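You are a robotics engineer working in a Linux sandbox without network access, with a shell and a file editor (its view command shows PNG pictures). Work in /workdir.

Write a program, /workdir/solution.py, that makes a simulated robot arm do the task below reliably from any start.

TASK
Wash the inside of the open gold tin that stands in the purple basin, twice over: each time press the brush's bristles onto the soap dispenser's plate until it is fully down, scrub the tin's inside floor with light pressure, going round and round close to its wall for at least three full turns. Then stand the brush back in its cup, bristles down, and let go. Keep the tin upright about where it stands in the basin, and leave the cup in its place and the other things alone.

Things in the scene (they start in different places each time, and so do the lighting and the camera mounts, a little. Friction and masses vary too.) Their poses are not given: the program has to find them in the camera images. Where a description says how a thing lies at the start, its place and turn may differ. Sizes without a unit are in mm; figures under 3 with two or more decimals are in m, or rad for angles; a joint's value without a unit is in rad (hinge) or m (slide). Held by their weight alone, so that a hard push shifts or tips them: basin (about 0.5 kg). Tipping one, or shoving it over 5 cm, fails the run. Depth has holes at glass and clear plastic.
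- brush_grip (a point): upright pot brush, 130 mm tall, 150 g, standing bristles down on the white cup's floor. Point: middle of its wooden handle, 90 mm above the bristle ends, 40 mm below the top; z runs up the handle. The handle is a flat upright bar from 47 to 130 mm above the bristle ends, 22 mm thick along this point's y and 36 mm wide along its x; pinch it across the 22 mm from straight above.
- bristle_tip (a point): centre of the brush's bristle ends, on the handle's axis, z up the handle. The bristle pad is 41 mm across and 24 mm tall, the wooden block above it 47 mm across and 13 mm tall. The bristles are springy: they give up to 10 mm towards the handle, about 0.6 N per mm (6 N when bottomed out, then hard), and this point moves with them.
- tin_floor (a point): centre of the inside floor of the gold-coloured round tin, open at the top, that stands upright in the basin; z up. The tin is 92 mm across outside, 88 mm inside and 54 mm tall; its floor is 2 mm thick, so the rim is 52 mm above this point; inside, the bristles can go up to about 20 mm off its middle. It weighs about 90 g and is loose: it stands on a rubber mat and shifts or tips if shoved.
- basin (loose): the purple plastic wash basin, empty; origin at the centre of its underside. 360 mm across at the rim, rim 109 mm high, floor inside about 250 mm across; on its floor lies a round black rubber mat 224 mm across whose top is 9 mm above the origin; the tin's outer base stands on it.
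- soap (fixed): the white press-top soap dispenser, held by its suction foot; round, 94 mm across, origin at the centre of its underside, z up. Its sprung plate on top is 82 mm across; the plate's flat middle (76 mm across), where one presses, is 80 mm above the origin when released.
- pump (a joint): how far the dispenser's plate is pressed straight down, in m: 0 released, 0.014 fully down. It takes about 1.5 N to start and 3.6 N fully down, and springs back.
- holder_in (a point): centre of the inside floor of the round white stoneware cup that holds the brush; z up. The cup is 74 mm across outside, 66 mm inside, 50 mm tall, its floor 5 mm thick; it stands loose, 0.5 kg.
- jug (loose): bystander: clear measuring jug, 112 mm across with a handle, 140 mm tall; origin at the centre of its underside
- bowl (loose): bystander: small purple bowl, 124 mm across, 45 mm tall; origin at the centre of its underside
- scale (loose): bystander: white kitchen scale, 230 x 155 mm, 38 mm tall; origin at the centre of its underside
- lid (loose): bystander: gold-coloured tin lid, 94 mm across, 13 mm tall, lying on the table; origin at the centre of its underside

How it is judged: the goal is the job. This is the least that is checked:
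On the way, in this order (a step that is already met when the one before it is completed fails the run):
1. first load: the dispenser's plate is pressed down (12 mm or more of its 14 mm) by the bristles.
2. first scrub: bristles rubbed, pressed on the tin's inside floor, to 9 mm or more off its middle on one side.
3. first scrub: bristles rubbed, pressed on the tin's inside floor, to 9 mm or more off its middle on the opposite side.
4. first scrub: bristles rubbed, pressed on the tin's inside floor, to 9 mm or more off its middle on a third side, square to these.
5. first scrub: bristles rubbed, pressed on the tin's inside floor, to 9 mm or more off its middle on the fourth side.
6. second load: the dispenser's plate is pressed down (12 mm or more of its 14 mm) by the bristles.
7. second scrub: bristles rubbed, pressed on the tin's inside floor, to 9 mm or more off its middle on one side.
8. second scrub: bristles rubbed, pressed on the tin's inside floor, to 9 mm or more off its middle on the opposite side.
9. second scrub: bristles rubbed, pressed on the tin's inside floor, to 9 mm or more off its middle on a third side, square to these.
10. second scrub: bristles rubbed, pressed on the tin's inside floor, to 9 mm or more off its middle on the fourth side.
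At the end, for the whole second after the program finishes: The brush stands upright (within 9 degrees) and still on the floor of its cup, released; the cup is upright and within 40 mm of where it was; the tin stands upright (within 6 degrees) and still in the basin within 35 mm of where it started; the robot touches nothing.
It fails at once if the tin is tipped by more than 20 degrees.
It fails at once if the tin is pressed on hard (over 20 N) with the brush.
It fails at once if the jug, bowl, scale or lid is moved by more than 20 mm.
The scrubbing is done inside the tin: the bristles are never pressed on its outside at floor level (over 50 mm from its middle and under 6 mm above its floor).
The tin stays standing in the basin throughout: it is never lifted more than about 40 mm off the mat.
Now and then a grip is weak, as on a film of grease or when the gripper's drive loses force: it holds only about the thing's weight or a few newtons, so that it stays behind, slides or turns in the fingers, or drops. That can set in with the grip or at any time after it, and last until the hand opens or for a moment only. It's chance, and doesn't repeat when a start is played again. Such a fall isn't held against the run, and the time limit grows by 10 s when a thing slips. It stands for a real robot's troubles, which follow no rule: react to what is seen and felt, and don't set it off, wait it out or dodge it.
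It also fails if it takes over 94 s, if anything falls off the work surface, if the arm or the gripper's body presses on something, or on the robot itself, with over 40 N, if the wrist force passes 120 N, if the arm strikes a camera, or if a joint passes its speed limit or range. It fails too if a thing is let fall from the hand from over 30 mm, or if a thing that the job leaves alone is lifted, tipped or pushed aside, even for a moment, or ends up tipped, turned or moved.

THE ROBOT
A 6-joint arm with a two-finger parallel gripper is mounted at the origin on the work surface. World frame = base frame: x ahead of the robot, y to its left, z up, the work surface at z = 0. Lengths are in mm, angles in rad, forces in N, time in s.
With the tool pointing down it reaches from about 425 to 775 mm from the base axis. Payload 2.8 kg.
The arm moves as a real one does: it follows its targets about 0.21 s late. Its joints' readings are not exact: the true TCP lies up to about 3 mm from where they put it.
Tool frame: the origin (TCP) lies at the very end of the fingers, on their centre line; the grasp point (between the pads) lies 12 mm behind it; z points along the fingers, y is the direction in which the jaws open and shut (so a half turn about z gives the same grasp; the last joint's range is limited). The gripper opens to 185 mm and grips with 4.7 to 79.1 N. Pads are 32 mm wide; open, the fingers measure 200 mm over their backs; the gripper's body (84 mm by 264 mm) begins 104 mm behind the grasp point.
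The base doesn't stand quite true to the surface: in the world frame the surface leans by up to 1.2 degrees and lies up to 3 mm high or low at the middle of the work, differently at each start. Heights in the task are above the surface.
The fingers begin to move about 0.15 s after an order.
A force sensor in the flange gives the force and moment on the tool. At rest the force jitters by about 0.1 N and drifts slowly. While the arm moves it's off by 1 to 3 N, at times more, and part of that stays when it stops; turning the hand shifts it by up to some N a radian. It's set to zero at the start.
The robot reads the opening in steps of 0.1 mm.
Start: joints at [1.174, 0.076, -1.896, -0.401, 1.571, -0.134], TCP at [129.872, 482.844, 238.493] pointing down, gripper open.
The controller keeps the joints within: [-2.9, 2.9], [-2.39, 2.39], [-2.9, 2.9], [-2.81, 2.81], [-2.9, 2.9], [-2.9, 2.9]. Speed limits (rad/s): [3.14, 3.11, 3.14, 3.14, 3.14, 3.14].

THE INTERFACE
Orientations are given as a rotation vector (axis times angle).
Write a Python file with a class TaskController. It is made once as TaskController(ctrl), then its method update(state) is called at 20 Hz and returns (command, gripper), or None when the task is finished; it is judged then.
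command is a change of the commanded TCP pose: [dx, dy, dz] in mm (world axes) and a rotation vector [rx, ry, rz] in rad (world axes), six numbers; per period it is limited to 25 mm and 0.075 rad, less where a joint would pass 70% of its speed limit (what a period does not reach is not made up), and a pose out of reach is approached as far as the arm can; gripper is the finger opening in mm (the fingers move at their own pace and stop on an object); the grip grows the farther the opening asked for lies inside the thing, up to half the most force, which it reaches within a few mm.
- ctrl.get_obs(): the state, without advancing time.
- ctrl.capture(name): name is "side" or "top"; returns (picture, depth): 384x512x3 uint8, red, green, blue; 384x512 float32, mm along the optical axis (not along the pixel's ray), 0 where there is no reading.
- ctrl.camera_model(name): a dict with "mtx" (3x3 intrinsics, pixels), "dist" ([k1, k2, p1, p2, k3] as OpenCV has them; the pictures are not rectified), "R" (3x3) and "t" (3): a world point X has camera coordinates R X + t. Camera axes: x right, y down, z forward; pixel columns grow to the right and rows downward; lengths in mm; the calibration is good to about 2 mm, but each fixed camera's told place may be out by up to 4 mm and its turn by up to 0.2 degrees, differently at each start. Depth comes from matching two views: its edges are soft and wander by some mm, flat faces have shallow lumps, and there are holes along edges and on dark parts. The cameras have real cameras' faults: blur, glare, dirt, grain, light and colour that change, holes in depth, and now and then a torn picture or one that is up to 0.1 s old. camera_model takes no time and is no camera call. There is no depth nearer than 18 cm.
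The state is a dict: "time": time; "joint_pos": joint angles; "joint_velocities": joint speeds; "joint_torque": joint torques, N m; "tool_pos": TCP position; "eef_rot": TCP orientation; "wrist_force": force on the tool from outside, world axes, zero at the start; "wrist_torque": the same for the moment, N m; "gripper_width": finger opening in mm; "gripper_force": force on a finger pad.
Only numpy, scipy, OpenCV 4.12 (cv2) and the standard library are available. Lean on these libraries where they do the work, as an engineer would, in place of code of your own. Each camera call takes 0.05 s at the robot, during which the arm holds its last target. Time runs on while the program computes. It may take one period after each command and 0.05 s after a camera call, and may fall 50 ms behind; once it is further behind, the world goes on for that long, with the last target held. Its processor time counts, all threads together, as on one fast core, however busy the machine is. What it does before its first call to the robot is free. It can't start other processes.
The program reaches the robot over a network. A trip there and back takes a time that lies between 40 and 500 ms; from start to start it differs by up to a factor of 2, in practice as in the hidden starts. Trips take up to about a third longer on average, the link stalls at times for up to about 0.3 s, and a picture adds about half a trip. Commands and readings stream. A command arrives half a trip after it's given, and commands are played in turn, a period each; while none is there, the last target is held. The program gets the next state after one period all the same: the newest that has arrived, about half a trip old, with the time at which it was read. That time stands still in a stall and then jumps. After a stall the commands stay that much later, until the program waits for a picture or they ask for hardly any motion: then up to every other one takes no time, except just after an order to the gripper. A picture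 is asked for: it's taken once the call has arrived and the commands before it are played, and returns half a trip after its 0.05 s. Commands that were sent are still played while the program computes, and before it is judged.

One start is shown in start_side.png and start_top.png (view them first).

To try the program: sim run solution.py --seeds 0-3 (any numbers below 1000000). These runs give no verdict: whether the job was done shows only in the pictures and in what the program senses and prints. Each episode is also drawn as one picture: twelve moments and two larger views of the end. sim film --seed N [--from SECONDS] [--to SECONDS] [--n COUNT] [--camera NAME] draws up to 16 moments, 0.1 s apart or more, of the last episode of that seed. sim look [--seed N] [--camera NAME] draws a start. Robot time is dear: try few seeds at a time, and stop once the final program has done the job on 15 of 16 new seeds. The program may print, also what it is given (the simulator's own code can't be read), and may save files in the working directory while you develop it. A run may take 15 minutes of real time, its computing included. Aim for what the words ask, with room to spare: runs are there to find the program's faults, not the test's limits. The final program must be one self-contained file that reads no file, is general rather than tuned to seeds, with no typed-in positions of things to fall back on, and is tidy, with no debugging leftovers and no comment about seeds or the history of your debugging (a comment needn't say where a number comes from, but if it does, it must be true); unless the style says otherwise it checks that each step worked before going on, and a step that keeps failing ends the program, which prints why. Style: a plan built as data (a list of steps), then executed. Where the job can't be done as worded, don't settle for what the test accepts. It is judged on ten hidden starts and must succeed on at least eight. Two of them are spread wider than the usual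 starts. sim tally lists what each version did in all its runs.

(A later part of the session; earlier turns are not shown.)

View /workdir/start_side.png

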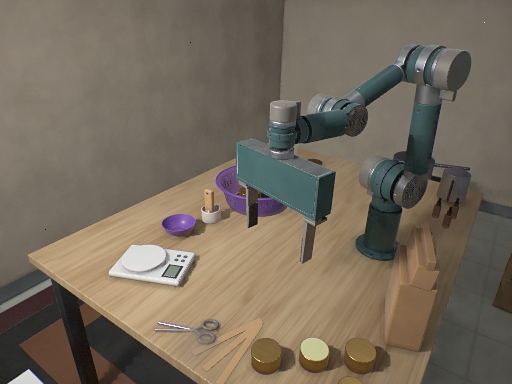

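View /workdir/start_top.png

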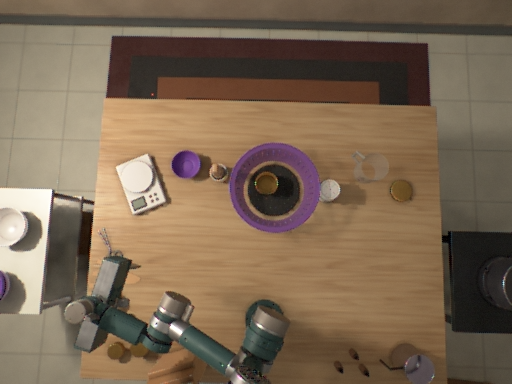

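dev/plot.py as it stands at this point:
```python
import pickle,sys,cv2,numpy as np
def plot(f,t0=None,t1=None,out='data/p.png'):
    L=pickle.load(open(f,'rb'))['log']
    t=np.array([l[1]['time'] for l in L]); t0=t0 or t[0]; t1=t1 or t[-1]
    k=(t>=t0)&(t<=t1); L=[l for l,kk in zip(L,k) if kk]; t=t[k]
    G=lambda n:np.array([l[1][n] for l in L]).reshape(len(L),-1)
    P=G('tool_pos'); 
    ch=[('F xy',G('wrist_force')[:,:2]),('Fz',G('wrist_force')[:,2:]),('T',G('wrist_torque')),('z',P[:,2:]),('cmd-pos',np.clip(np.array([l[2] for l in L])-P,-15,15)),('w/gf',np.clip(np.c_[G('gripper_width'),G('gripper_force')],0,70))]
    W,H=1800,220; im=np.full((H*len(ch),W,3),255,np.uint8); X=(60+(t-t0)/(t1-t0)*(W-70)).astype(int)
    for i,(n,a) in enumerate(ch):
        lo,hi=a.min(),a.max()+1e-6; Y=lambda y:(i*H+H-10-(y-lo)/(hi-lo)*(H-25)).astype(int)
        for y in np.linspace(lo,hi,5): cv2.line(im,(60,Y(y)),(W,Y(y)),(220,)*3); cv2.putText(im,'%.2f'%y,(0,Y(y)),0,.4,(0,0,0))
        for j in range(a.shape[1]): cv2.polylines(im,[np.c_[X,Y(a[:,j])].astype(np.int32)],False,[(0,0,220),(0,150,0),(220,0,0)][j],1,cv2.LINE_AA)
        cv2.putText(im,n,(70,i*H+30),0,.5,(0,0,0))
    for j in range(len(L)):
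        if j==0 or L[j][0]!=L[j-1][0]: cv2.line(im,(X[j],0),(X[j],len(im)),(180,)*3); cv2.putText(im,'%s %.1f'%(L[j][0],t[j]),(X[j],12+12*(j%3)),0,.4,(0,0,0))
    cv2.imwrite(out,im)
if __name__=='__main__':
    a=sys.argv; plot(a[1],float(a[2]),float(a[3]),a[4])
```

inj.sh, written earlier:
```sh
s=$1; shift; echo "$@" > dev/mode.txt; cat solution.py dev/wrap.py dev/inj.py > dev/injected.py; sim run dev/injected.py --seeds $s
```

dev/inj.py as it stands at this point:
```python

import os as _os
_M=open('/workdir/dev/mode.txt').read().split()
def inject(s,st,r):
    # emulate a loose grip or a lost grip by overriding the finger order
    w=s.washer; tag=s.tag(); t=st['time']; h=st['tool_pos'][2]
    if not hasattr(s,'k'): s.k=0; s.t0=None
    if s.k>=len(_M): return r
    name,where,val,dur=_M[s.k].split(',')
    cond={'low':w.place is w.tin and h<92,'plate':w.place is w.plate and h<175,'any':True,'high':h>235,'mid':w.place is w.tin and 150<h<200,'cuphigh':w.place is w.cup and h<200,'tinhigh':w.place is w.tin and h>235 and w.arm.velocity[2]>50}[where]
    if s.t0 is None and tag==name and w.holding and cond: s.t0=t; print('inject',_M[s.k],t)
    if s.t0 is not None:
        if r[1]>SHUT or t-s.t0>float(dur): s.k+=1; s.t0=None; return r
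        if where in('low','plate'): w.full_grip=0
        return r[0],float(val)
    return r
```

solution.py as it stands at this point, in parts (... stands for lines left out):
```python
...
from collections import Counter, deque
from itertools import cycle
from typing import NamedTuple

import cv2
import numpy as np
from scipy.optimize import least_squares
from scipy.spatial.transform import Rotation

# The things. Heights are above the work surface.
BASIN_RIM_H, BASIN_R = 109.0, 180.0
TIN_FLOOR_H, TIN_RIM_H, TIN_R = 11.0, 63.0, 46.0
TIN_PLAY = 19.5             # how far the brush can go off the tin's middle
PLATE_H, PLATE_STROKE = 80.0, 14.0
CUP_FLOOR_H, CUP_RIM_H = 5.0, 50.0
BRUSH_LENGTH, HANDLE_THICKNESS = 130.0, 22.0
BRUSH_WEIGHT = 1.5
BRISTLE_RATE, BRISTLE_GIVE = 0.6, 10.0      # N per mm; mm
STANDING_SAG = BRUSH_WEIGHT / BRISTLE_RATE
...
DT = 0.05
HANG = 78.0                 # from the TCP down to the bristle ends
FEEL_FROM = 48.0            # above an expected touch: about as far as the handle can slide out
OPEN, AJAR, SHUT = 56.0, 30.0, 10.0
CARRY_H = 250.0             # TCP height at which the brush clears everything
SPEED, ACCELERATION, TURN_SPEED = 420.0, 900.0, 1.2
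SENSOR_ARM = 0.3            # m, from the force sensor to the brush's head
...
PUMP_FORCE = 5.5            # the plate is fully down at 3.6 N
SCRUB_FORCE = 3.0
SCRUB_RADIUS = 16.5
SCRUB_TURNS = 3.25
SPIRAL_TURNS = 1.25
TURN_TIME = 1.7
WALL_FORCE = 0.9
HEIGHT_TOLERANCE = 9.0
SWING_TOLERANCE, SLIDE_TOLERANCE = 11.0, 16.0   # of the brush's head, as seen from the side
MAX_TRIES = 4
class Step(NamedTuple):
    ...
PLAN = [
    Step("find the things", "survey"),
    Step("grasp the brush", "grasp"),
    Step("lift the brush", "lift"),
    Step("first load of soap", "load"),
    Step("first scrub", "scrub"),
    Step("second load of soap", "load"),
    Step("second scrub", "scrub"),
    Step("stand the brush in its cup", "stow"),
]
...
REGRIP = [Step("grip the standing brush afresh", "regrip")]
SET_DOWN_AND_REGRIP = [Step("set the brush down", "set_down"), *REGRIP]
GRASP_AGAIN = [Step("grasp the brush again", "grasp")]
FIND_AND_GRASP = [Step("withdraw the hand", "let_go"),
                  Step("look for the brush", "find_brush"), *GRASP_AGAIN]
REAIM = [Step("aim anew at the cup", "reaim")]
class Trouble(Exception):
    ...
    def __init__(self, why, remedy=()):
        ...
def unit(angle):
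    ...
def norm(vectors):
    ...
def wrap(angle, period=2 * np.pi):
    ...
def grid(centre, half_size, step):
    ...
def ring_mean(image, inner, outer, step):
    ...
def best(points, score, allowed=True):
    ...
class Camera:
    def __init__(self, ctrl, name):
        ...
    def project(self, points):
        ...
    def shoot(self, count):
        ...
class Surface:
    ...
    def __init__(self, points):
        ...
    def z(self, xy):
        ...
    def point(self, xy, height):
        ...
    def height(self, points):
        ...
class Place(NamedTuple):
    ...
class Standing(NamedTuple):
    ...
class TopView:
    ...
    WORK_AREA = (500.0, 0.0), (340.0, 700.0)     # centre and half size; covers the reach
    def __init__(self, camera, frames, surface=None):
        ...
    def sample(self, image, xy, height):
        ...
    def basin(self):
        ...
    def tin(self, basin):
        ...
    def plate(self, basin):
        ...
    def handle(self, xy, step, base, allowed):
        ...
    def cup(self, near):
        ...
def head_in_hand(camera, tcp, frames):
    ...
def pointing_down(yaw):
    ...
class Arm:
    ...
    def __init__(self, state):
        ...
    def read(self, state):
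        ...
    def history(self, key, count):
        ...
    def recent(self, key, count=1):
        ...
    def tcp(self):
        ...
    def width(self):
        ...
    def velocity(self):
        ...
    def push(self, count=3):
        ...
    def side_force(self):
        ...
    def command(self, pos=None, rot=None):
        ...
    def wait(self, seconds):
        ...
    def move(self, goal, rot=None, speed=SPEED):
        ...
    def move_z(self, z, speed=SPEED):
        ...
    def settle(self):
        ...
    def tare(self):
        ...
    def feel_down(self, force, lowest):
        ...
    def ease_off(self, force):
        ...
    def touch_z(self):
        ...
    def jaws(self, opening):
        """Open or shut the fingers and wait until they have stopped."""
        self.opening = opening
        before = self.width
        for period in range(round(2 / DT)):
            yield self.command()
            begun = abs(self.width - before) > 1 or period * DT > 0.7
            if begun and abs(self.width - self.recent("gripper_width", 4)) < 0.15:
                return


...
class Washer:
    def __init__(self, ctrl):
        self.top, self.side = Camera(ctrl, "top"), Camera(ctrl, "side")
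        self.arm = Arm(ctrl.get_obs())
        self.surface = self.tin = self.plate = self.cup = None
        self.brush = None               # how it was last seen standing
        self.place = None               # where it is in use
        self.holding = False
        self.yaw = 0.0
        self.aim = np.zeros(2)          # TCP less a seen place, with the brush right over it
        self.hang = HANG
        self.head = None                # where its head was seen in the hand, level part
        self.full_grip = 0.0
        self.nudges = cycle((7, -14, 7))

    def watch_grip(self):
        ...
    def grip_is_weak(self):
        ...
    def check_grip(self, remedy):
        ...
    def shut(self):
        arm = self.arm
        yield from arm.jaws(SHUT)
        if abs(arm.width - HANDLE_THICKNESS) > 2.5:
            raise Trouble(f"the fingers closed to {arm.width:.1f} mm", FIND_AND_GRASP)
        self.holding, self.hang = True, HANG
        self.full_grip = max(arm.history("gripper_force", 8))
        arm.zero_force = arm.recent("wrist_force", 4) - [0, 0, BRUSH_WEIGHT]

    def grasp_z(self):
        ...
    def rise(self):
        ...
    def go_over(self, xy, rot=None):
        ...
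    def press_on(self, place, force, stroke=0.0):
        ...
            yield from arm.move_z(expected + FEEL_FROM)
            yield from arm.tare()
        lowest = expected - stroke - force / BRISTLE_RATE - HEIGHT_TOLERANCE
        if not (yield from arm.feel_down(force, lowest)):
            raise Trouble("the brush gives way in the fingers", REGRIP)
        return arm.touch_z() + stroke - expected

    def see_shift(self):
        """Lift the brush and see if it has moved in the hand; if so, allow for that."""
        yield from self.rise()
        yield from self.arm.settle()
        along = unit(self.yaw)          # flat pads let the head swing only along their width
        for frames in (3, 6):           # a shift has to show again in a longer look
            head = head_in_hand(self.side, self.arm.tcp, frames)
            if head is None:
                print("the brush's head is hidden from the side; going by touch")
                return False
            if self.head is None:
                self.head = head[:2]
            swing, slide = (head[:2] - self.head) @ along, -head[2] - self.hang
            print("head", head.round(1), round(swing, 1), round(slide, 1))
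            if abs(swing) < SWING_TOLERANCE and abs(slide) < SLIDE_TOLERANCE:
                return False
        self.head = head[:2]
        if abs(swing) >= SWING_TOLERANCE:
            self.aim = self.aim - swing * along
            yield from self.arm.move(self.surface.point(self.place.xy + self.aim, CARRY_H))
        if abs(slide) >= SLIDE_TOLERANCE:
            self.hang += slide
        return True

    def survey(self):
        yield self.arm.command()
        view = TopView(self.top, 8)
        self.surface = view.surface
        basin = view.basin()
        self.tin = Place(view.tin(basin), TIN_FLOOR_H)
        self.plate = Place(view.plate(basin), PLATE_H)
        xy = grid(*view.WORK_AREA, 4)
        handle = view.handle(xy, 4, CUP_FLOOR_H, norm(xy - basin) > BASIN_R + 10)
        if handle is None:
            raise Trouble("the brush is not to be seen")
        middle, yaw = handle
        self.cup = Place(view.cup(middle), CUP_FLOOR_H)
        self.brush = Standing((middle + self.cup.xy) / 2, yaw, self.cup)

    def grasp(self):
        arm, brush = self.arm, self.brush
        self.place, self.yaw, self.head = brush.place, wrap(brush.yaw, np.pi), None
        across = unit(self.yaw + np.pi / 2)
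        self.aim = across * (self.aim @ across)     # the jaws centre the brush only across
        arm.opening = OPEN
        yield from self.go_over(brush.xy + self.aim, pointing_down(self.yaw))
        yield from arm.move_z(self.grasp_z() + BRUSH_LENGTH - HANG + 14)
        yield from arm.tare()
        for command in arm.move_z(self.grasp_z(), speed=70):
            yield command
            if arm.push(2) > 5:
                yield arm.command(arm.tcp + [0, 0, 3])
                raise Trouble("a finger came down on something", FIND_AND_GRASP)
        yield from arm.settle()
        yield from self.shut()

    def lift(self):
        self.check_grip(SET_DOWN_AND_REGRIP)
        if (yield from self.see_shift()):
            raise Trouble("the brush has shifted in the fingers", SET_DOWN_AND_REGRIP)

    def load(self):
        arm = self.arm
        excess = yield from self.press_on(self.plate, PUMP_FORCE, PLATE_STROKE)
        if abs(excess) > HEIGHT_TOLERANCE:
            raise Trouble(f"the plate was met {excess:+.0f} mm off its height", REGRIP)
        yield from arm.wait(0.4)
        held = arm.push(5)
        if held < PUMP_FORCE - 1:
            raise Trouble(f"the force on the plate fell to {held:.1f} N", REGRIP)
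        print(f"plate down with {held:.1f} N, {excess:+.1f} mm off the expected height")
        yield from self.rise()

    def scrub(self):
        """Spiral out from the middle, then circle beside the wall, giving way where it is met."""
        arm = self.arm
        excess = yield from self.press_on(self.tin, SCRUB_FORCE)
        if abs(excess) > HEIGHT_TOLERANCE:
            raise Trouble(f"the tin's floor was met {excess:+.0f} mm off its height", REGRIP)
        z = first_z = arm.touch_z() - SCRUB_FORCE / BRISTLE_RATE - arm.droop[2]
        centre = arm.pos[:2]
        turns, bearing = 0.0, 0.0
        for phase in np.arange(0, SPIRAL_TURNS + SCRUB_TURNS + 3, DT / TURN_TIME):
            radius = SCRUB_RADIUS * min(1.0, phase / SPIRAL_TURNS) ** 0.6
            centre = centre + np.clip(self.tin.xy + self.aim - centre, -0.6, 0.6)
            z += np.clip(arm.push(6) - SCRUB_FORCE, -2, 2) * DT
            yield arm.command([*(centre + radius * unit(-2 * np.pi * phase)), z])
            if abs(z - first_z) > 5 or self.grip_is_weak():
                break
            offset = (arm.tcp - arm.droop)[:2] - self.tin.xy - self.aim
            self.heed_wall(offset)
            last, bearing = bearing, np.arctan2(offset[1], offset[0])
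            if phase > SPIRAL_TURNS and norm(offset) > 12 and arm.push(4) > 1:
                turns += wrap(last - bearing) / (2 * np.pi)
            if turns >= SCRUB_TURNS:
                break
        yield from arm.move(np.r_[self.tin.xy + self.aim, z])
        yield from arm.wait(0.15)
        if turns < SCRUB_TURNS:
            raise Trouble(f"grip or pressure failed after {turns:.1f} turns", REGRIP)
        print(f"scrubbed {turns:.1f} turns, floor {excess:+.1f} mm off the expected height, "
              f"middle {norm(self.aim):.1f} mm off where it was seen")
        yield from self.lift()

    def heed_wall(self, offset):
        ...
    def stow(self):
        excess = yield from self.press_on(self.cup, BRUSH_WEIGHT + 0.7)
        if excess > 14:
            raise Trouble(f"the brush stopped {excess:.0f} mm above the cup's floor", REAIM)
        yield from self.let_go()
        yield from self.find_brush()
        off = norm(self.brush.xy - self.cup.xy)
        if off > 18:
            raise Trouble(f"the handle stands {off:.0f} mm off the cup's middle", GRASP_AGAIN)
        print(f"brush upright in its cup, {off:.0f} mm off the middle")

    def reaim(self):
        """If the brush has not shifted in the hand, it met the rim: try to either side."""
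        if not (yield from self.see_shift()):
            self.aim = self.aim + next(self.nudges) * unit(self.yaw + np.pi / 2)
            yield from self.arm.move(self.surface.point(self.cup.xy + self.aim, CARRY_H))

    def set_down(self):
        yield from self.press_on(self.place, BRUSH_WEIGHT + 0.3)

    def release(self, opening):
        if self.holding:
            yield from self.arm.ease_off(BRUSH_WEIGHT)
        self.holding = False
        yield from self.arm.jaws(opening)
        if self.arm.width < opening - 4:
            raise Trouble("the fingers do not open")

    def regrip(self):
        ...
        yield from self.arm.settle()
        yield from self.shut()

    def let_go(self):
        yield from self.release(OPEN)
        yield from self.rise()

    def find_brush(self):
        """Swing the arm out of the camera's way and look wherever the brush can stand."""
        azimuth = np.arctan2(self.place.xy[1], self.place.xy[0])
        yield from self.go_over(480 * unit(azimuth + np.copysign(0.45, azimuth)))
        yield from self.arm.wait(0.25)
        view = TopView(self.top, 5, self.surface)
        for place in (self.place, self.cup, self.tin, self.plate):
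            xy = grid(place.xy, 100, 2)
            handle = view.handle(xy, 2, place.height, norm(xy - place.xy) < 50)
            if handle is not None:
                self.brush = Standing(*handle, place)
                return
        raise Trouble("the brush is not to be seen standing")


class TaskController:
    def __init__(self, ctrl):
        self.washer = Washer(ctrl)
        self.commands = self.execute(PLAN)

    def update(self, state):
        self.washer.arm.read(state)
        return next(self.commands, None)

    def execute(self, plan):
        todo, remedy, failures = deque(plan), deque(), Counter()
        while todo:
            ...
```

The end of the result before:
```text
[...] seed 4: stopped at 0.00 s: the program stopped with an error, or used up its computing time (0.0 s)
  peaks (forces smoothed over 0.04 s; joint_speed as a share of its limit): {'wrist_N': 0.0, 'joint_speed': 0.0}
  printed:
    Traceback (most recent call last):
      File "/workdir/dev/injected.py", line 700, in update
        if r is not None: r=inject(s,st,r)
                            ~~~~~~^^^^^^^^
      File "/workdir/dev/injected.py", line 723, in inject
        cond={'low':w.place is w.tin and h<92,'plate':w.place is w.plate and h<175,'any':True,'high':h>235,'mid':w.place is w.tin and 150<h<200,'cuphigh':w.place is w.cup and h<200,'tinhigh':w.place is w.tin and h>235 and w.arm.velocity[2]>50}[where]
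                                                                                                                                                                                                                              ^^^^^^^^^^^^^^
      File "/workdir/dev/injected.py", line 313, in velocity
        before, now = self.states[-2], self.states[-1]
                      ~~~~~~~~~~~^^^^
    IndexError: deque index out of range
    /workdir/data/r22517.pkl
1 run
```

```bash
cd /workdir; sed -i "s/    if s.k>=len(_M): return r/    if s.k>=len(_M) or t<2: return r/" dev/inj.py; python3 -c "
import pickle
L=pickle.load(open('data/r32431.pkl','rb'))['log']
print([(l[0],l[1]['time'],l[1]['gripper_force']) for l in L if l[1]['gripper_width']<22.1 and l[1]['gripper_force']<39])"
sh dev/inj.sh 4 scrub,low,21.9,30; python3 dev/plot.py data/r22517.pkl 0 0 data/p1.png
```

View /workdir/data/p1.png

```text
[('pick', 6.075, 27.076745331287384), ('pick', 6.125, 19.65957462787628), ('pick', 6.175, 18.9302596449852), ('pick', 6.225, 18.845963180065155)]
seed 4: ran (65.36 s, 0.08 s of it while the program computed)
  peaks (forces smoothed over 0.04 s; joint_speed as a share of its limit): {'wrist_N': 5.14, 'joint_speed': 0.35}
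  printed:
    /workdir/data/r22517.pkl
    head [ -3.6  -4.5 -73.1] 0.0 -4.9
    plate down with 6.1 N, +1.8 mm off the expected height
    inject scrub,low,21.9,30 21.3
    scrubbed 3.3 turns, floor +1.6 mm off the expected height, middle 0.0 mm off where it was seen
    head [ -2.5  -2.3 -73.7] -1.8 -4.3
    plate down with 5.6 N, +0.9 mm off the expected height
    scrubbed 3.3 turns, floor -0.0 mm off the expected height, middle 0.0 mm off where it was seen
    head [ -2.7  -2.2 -71.9] -1.9 -6.1
    brush upright in its cup, 3 mm off the middle
    Done.
    tin moved [0.  0.1] cup moved [ 0. -1.]
seed 4 drawn, picture: /workdir/pics/film_16_4.png
1 run
```

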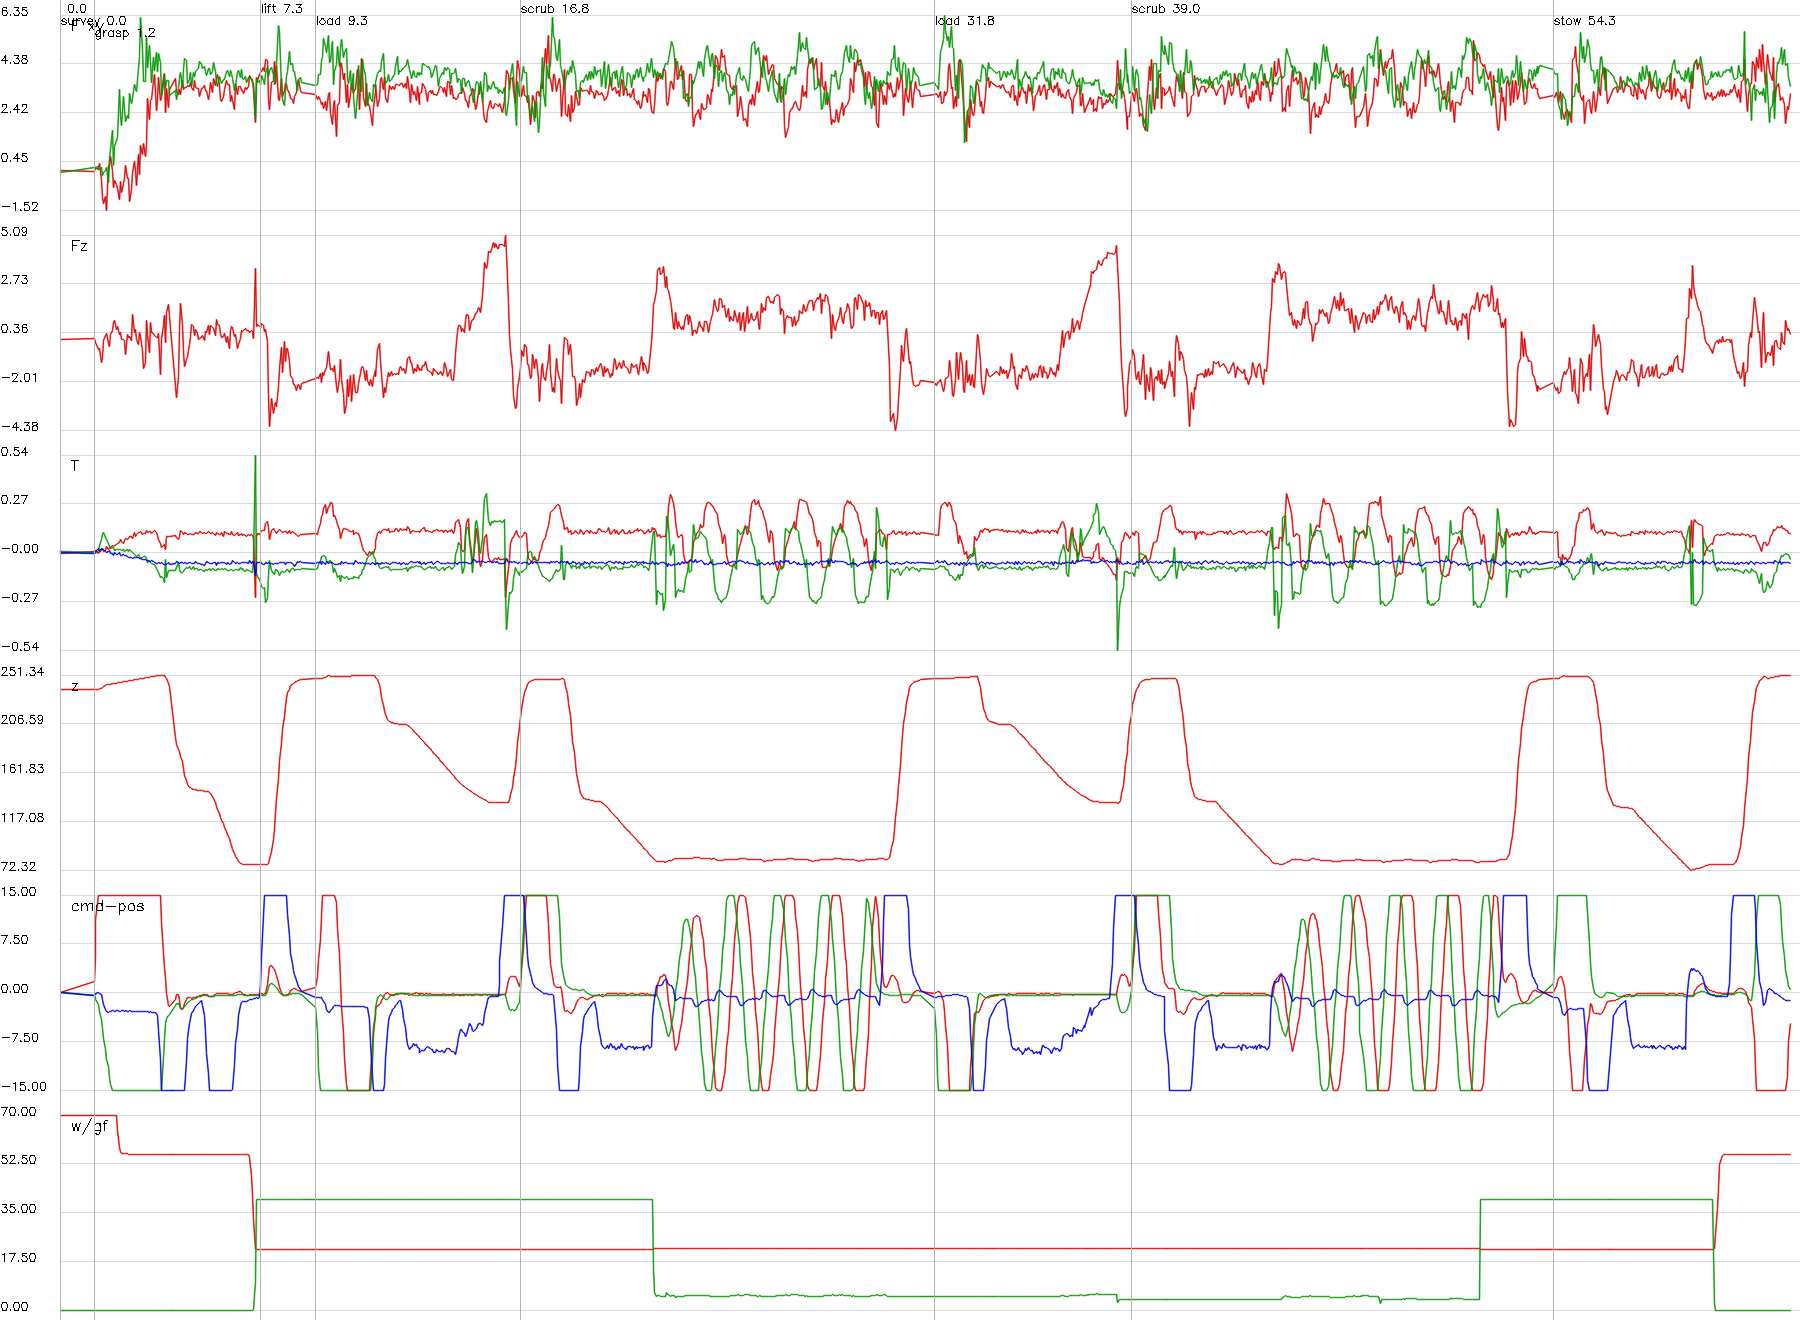

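```bash
cd /workdir; sh dev/inj.sh 5 lift,any,23,1.0 load,plate,22.4,2.0; sh dev/inj.sh 6 scrub,high,22.5,0.02 scrub,tinhigh,23,0.4
```

```text
seed 5: ran (77.33 s, 0.25 s of it while the program computed)
  peaks (forces smoothed over 0.04 s; joint_speed as a share of its limit): {'wrist_N': 6.54, 'joint_speed': 0.36}
  printed:
    /workdir/data/r16674.pkl
    inject lift,any,23,1.0 6.175
    7.5 s, lift the brush: the brush has left the fingers
    head [  3.2   2.5 -79.1] 0.0 1.1
    inject load,plate,22.4,2.0 21.1667
    23.7 s, first load of soap: the brush gives way in the fingers
    plate down with 5.6 N, +5.4 mm off the expected height
    scrubbed 3.3 turns, floor +4.5 mm off the expected height, middle 0.0 mm off where it was seen
    head [  3.3  -0.  -83.2] -2.4 5.2
    plate down with 6.8 N, +4.4 mm off the expected height
    scrubbed 3.3 turns, floor +3.9 mm off the expected height, middle 0.0 mm off where it was seen
    head [  1.9   0.6 -81.6] -2.2 3.6
    brush upright in its cup, 0 mm off the middle
    Done.
    tin moved [-0.2  0.1] cup moved [-1. -1.]
seed 5 drawn, picture: /workdir/pics/film_17_5.png
1 run
seed 6: ran (89.93 s, 0.12 s of it while the program computed)
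  peaks (forces smoothed over 0.04 s; joint_speed as a share of its limit): {'wrist_N': 6.86, 'joint_speed': 0.36}
  printed:
    /workdir/data/r1259.pkl
    head [  0.3   2.6 -69.5] 0.0 -8.5
    plate down with 5.6 N, +6.6 mm off the expected height
    inject scrub,high,22.5,0.02 17.875
    22.7 s, first scrub: the tin's floor was met +18 mm off its height
    scrubbed 3.3 turns, floor -0.9 mm off the expected height, middle 0.0 mm off where it was seen
    inject scrub,tinhigh,23,0.4 35.075
    head [ -22.     3.2 -133. ] -19.7 55.0
    head [  -0.4   -6.  -133.6] -4.4 55.6
    35.5 s, first scrub: the brush has shifted in the fingers
    37.1 s, set the brush down: the brush has left the fingers
    scrubbed 3.3 turns, floor -0.5 mm off the expected height, middle 0.6 mm off where it was seen
    head [ -3.1   0.7 -69.9] 0.0 -8.1
    plate down with 6.7 N, +0.1 mm off the expected height
    scrubbed 3.3 turns, floor -0.1 mm off the expected height, middle 0.6 mm off where it was seen
    head [ -3.9   1.6 -69.8] -0.6 -8.2
    brush upright in its cup, 4 mm off the middle
    Done.
    tin moved [-0.4 -0. ] cup moved [ 0. -1.]
seed 6 drawn, picture: /workdir/pics/film_18_6.png
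1 run
```

```bash
cd /workdir; python3 dev/plot.py data/r1259.pkl 7 42 data/p1.png; sim film --seed 6 --from 34.5 --to 46 --n 12
```

View /workdir/data/p1.png

```text
picture: /workdir/pics/part_0_6.png
```

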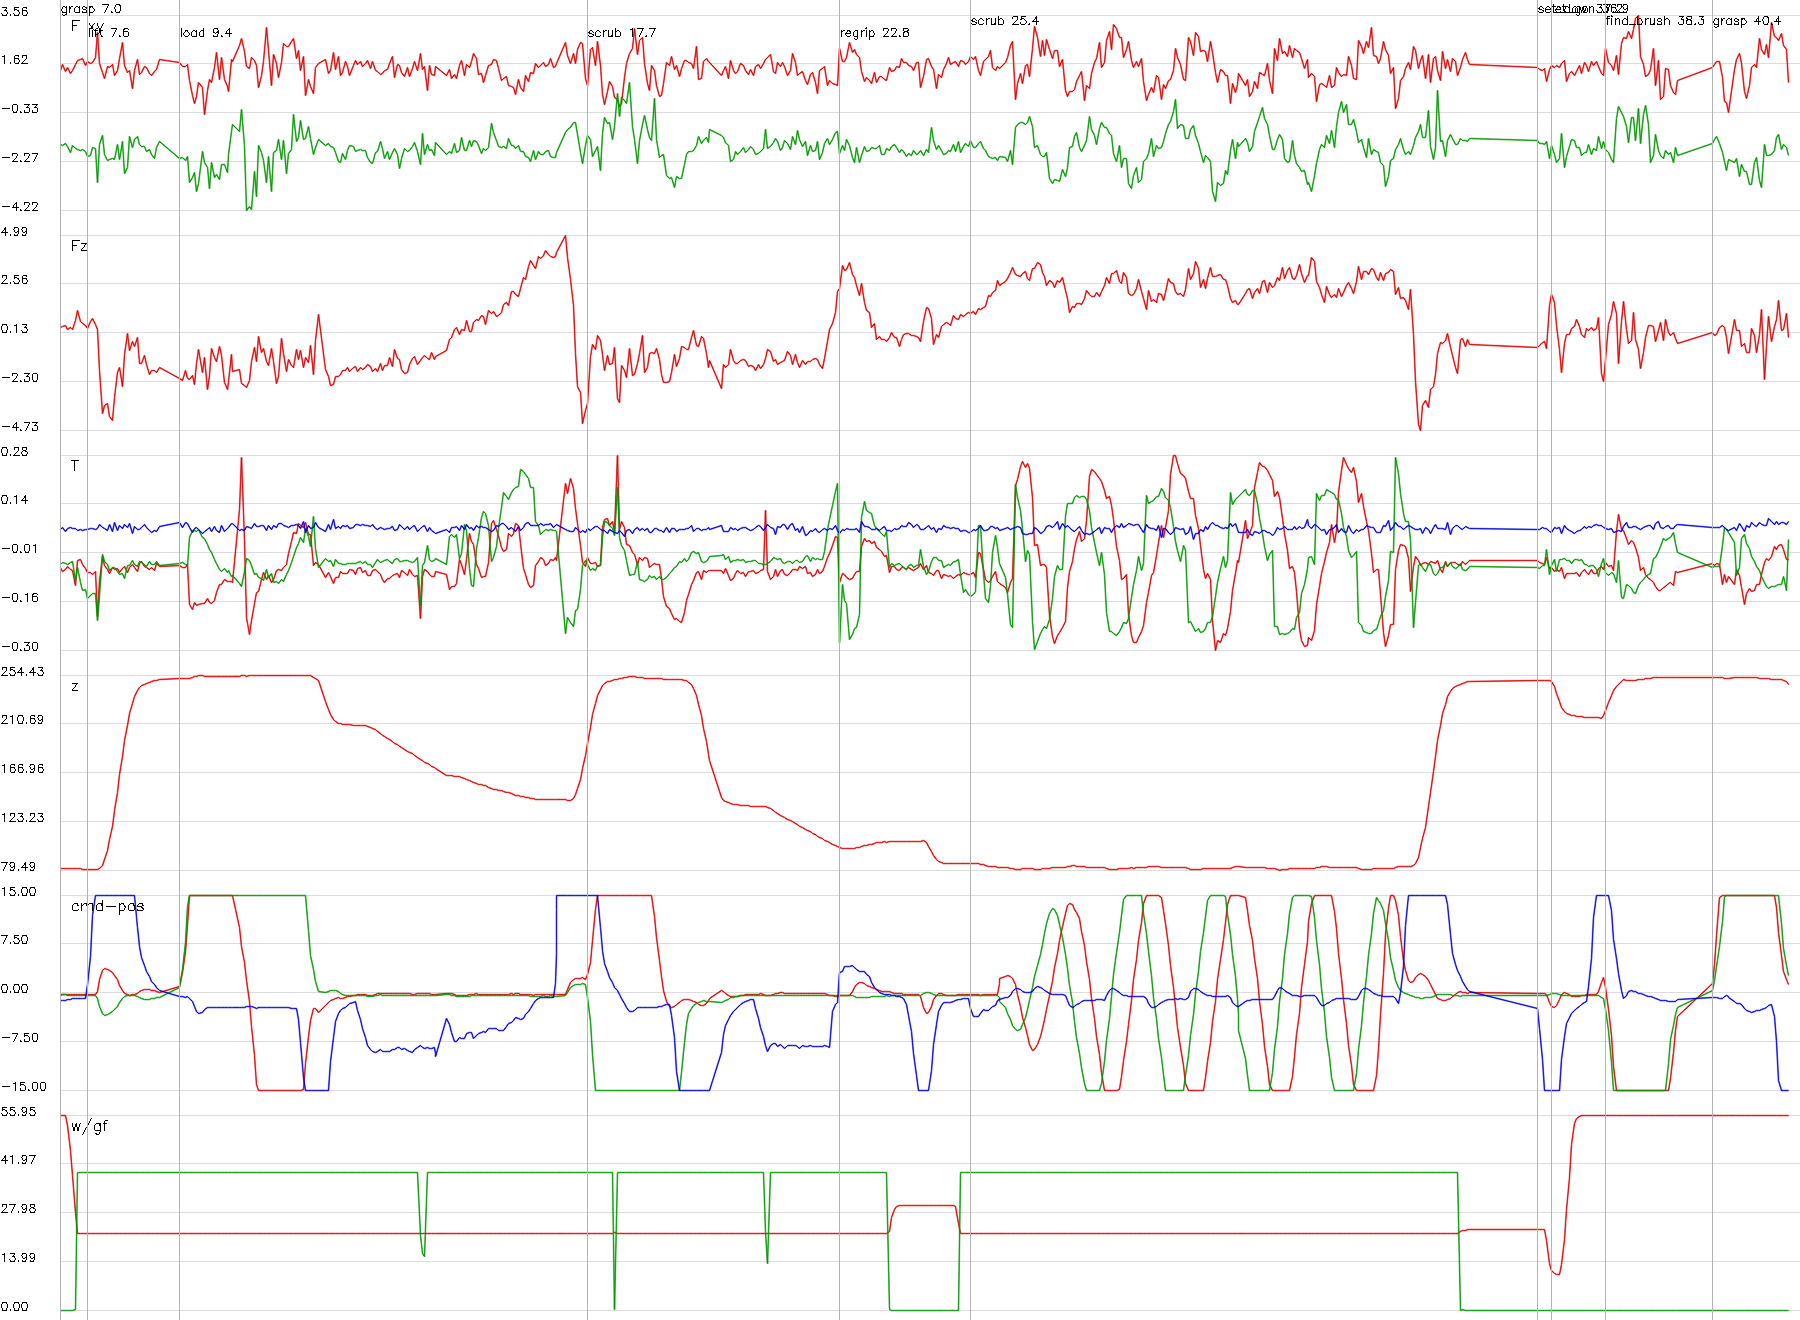

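```bash
cd /workdir; python3 - <<'E'
s=open('solution.py').read()
def rep(a,b):
    global s
    assert s.count(a)==1,a
    s=s.replace(a,b)
rep("        self.surface = self.tin = self.plate = self.cup = None\n","        self.surface = self.basin = self.tin = self.plate = self.cup = None\n")
rep('''        self.hang = HANG
        self.head = None                # where its head was seen in the hand, level part
        self.full_grip = 0.0
''','''        self.hang = HANG                # as it is now, after any slide
        self.head = None                # the last result of see_head
        self.full_grip = 0.0
        self.shortfall = 0.0            # how far above the cup's floor the brush was stopped
''')
rep('''        arm.zero_force = arm.recent("wrist_force", 4) - [0, 0, BRUSH_WEIGHT]
''','')
rep('''        yield from arm.settle()
        yield from self.shut()

    def lift(self):
        self.check_grip(SET_DOWN_AND_REGRIP)
        if (yield from self.see_shift()):
            raise Trouble("the brush has shifted in the fingers", SET_DOWN_AND_REGRIP)
''','''        yield from arm.settle()
        yield from self.shut()
        arm.zero_force[2] -= BRUSH_WEIGHT

    def lift(self):
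        """Lift the brush and see that it sits in the hand as before."""
        self.check_grip(SET_DOWN_AND_REGRIP)
        yield from self.rise()
        yield from self.arm.settle()
        for frames in (3, 6):           # a shift has to show again in a longer look
            head, swing, slide = self.see_head(frames)
            if abs(swing) < SWING_TOLERANCE and abs(slide) < SLIDE_TOLERANCE:
                self.head = head
                return
            yield self.arm.command()
        if abs(swing) >= SWING_TOLERANCE:
            yield from self.shift_aim(-swing * unit(self.yaw))
        if abs(slide) >= SLIDE_TOLERANCE:
            self.hang += slide
        raise Trouble(f"the brush has swung {swing:.0f} mm and slid {slide:.0f} mm in the fingers",
                      SET_DOWN_AND_REGRIP)
''')
a=s.index("    def see_shift(self)"); b=s.index("    def survey(self)")
s=s[:a]+'''    def see_head(self, frames):
        """The head's place in the hand, and how far it has swung and slid since the last look."""
        head = head_in_hand(self.side, self.arm.tcp, frames)
        if head is None:
            print("the brush's head is not seen from the side; going by touch")
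            return self.head, 0.0, 0.0
        head[2] += self.hang
        shift = head - (head * [1, 1, 0] if self.head is None else self.head)
        return head, shift[:2] @ unit(self.yaw), -shift[2]      # pads allow no other swing

    def shift_aim(self, change):
        self.aim, self.head = self.aim + change, None
        yield from self.arm.move(self.arm.pos + [*change, 0])

'''+s[b:]
rep('''        basin = view.basin()
        self.tin''','''        self.basin = basin = view.basin()
        self.tin''')
rep('''        print(f"plate down''','''        self.check_grip(REGRIP)
        print(f"plate down''')
rep('''        z = first_z = arm.touch_z()''','''        self.hang += excess
        z = first_z = arm.touch_z()''')
rep('''        if excess > 14:
''','''        if excess > 15:
            self.shortfall = excess
''')
a=s.index("    def reaim(self)"); b=s.index("    def set_down(self)")
s=s[:a]+'''    def reaim(self):
        """The brush stopped short: it hangs lower, has swung aside, or was aimed at the rim."""
        yield from self.rise()
        yield from self.arm.settle()
        _, swing, slide = self.see_head(6)
        if slide > self.shortfall - 11:
            self.hang += self.shortfall
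        elif abs(swing) > 6:
            yield from self.shift_aim(-swing * unit(self.yaw))
        else:
            yield from self.shift_aim(next(self.nudges) * unit(self.yaw + np.pi / 2))

'''+s[b:]
a=s.index("    def find_brush(self)"); b=s.index("class TaskController")
s=s[:a]+'''    def find_brush(self):
        """Swing the arm out of the camera's way and look wherever the brush can stand."""
        azimuth = np.arctan2(self.arm.pos[1], self.arm.pos[0])
        aside = np.clip(azimuth + np.copysign(0.45, azimuth), -1.15, 1.15)
        yield from self.go_over(480 * unit(aside))
        yield from self.arm.wait(0.25)
        view = TopView(self.top, 5, self.surface)
        for place in (self.place, self.cup, self.tin, self.plate):
            xy = grid(place.xy, 100, 2)
            handle = view.handle(xy, 2, place.height, norm(xy - place.xy) < 45)
            if handle is not None:
                self.brush = Standing(*handle, place)
                return
        xy = grid(*view.WORK_AREA, 4)
        handle = view.handle(xy, 4, MAT_H / 2, abs(norm(xy - self.basin) - BASIN_R + 10) > 40)
        if handle is None:
            raise Trouble("the brush is not to be seen standing; fallen over, it cannot be taken")
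        in_basin = norm(handle[0] - self.basin) < BASIN_R
        self.brush = Standing(*handle, Place(handle[0], MAT_H if in_basin else 0.0))


'''+s[b:]
rep("BASIN_RIM_H, BASIN_R = 109.0, 180.0","BASIN_RIM_H, BASIN_R, MAT_H = 109.0, 180.0, 9.0")
rep('''        before = self.width
        for period in range(round(2 / DT)):
            yield self.command()
            begun = abs(self.width - before) > 1 or period * DT > 0.7
''','''        before, start = self.width, self.recent("time")
        for _ in range(round(2.5 / DT)):
            yield self.command()
            begun = abs(self.width - before) > 1 or self.recent("time") > start + 1
''')
open('solution.py','w').write(s)
w=open('dev/inj.py').read()
w=w.replace("'any':True,","'any':True,'move':abs(w.arm.velocity[1])>350,'move2':abs(w.arm.velocity[1])>300 and st['tool_pos'][1]*w.cup.xy[1]<0,")
open('dev/inj.py','w').write(w)
E
cat > dev/sc.py <<'E'
import sys,pickle,glob; sys.path.insert(0,'.')
import solution as S, numpy as np
from solution import *
np.set_printoptions(precision=2,suppress=True,linewidth=170)
class C:
    def __init__(s,d): s.d=d; s.f=d['top'] if 'top' in d else [c[2] for c in d['caps'][:8]]; s.i=0
    def camera_model(s,n): return s.d[n+'_m']
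    def capture(s,n): s.i+=1; return s.f[(s.i-1)%len(s.f)]
ob=S.best; sc=[]
def b2(*a):
    r=ob(*a); sc.append(r[1]); return r
S.best=b2
for f in sorted(glob.glob('data/[r]*.pkl')):
    d=pickle.load(open(f,'rb')); c=C(d); cam=Camera(c,'top'); v=TopView(cam,len(c.f)); sc.clear()
    b=v.basin(); t=v.tin(b); p=v.plate(b); xy=grid(*v.WORK_AREA,4); h=v.handle(xy,4,5,norm(xy-b)>190); cup=v.cup(h[0])
    v.handle(xy,4,4.5,(abs(norm(xy-b)-170)>40)&(norm(xy-cup)>60))
    L=[l for l in d['log'] if l[0]=='scrub' and l[1]['tool_pos'][2]<100]
    r=np.array([norm(l[1]['tool_pos'][:2]-t-l[3]) for l in L]); rc=np.array([norm(l[2][:2]-t-l[3]) for l in L]); k=rc>16.4; k[12:]&=k[:-12].copy()
    print(f,'basin,tin,plate,handle,cup,falsehandle',np.array(sc),'h-cup',h[0]-cup,'r',np.percentile(r[k],[1,50,99]))
E
python3 dev/sc.py; sh dev/inj.sh 7 load,move2,24,0.4;  sh dev/inj.sh 8 stow,move,22.5,0.07
```

```text
data/r1259.pkl basin,tin,plate,handle,cup,falsehandle [ 0.95 21.14  0.95  0.86 22.34  0.  ] h-cup [ 5. -7.] r [15.04 16.04 17.95]
data/r15261.pkl basin,tin,plate,handle,cup,falsehandle [ 0.95 19.71  0.97  0.9  28.39  0.  ] h-cup [ 0. -2.] r [15.09 16.01 17.73]
data/r16674.pkl basin,tin,plate,handle,cup,falsehandle [ 0.97 17.69  0.98  0.76 33.51  0.  ] h-cup [-4. -5.] r [15.04 16.   17.55]
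data/r17825.pkl basin,tin,plate,handle,cup,falsehandle [ 0.95 18.63  0.94  0.9  31.44  0.  ] h-cup [5. 2.] r [15.24 16.21 17.76]
data/r22517.pkl basin,tin,plate,handle,cup,falsehandle [ 0.97 18.55  0.95  0.86 26.94  0.  ] h-cup [-2. -6.] r [15.01 16.03 17.8 ]
data/r26934.pkl basin,tin,plate,handle,cup,falsehandle [ 0.98 22.5   0.95  0.83 43.78  0.  ] h-cup [-4. -2.] r [15.13 16.04 18.22]
data/r32431.pkl basin,tin,plate,handle,cup,falsehandle [ 0.99 22.1   0.92  0.9  27.73  0.  ] h-cup [5. 1.] r [14.97 16.1  18.41]
data/r7527.pkl basin,tin,plate,handle,cup,falsehandle [ 0.93 23.53  0.98  0.86 33.7   0.  ] h-cup [-1. -3.] r [15.12 15.99 18.24]
seed 7: ran (45.13 s, 0.14 s of it while the program computed)
  peaks (forces smoothed over 0.04 s; joint_speed as a share of its limit): {'wrist_N': 31.66, 'joint_speed': 0.3}
  printed:
    /workdir/data/r17825.pkl
    inject load,move2,24,0.4 12.2
    13.2 s, first load of soap: the brush has left the fingers
    13.5 s, withdraw the hand: the fingers do not open
    20.1 s, grasp the brush again: a finger came down on something
    27.8 s, grasp the brush again: a finger came down on something
    35.5 s, grasp the brush again: a finger came down on something
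    43.2 s, grasp the brush again: a finger came down on something
    Giving up: 'grasp the brush again' failed 4 times.
    tin moved [-43.6  74.2] cup moved [0. 0.]
seed 7 drawn, picture: /workdir/pics/film_19_7.png
1 run
seed 8: ran (64.94 s, 0.16 s of it while the program computed)
  peaks (forces smoothed over 0.04 s; joint_speed as a share of its limit): {'wrist_N': 6.98, 'joint_speed': 0.33}
  printed:
    /workdir/data/r15261.pkl
    plate down with 6.3 N, +0.7 mm off the expected height
    scrubbed 3.3 turns, floor +0.8 mm off the expected height, middle 0.0 mm off where it was seen
    plate down with 6.1 N, -0.3 mm off the expected height
    scrubbed 3.3 turns, floor -0.0 mm off the expected height, middle 0.0 mm off where it was seen
    inject stow,move,22.5,0.07 56.375
    57.0 s, stand the brush in its cup: the brush has left the fingers
    57.3 s, withdraw the hand: the fingers do not open
    59.4 s, look for the brush: the brush is not to be seen standing; fallen over, it cannot be taken
    60.6 s, look for the brush: the brush is not to be seen standing; fallen over, it cannot be taken
    61.6 s, look for the brush: the brush is not to be seen standing; fallen over, it cannot be taken
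    62.7 s, look for the brush: the brush is not to be seen standing; fallen over, it cannot be taken
    Giving up: 'look for the brush' failed 4 times.
    tin moved [0.1 0.1] cup moved [0. 0.]
seed 8 drawn, picture: /workdir/pics/film_20_8.png
1 run
```

View /workdir/pics/film_19_7.png

View /workdir/pics/film_20_8.png

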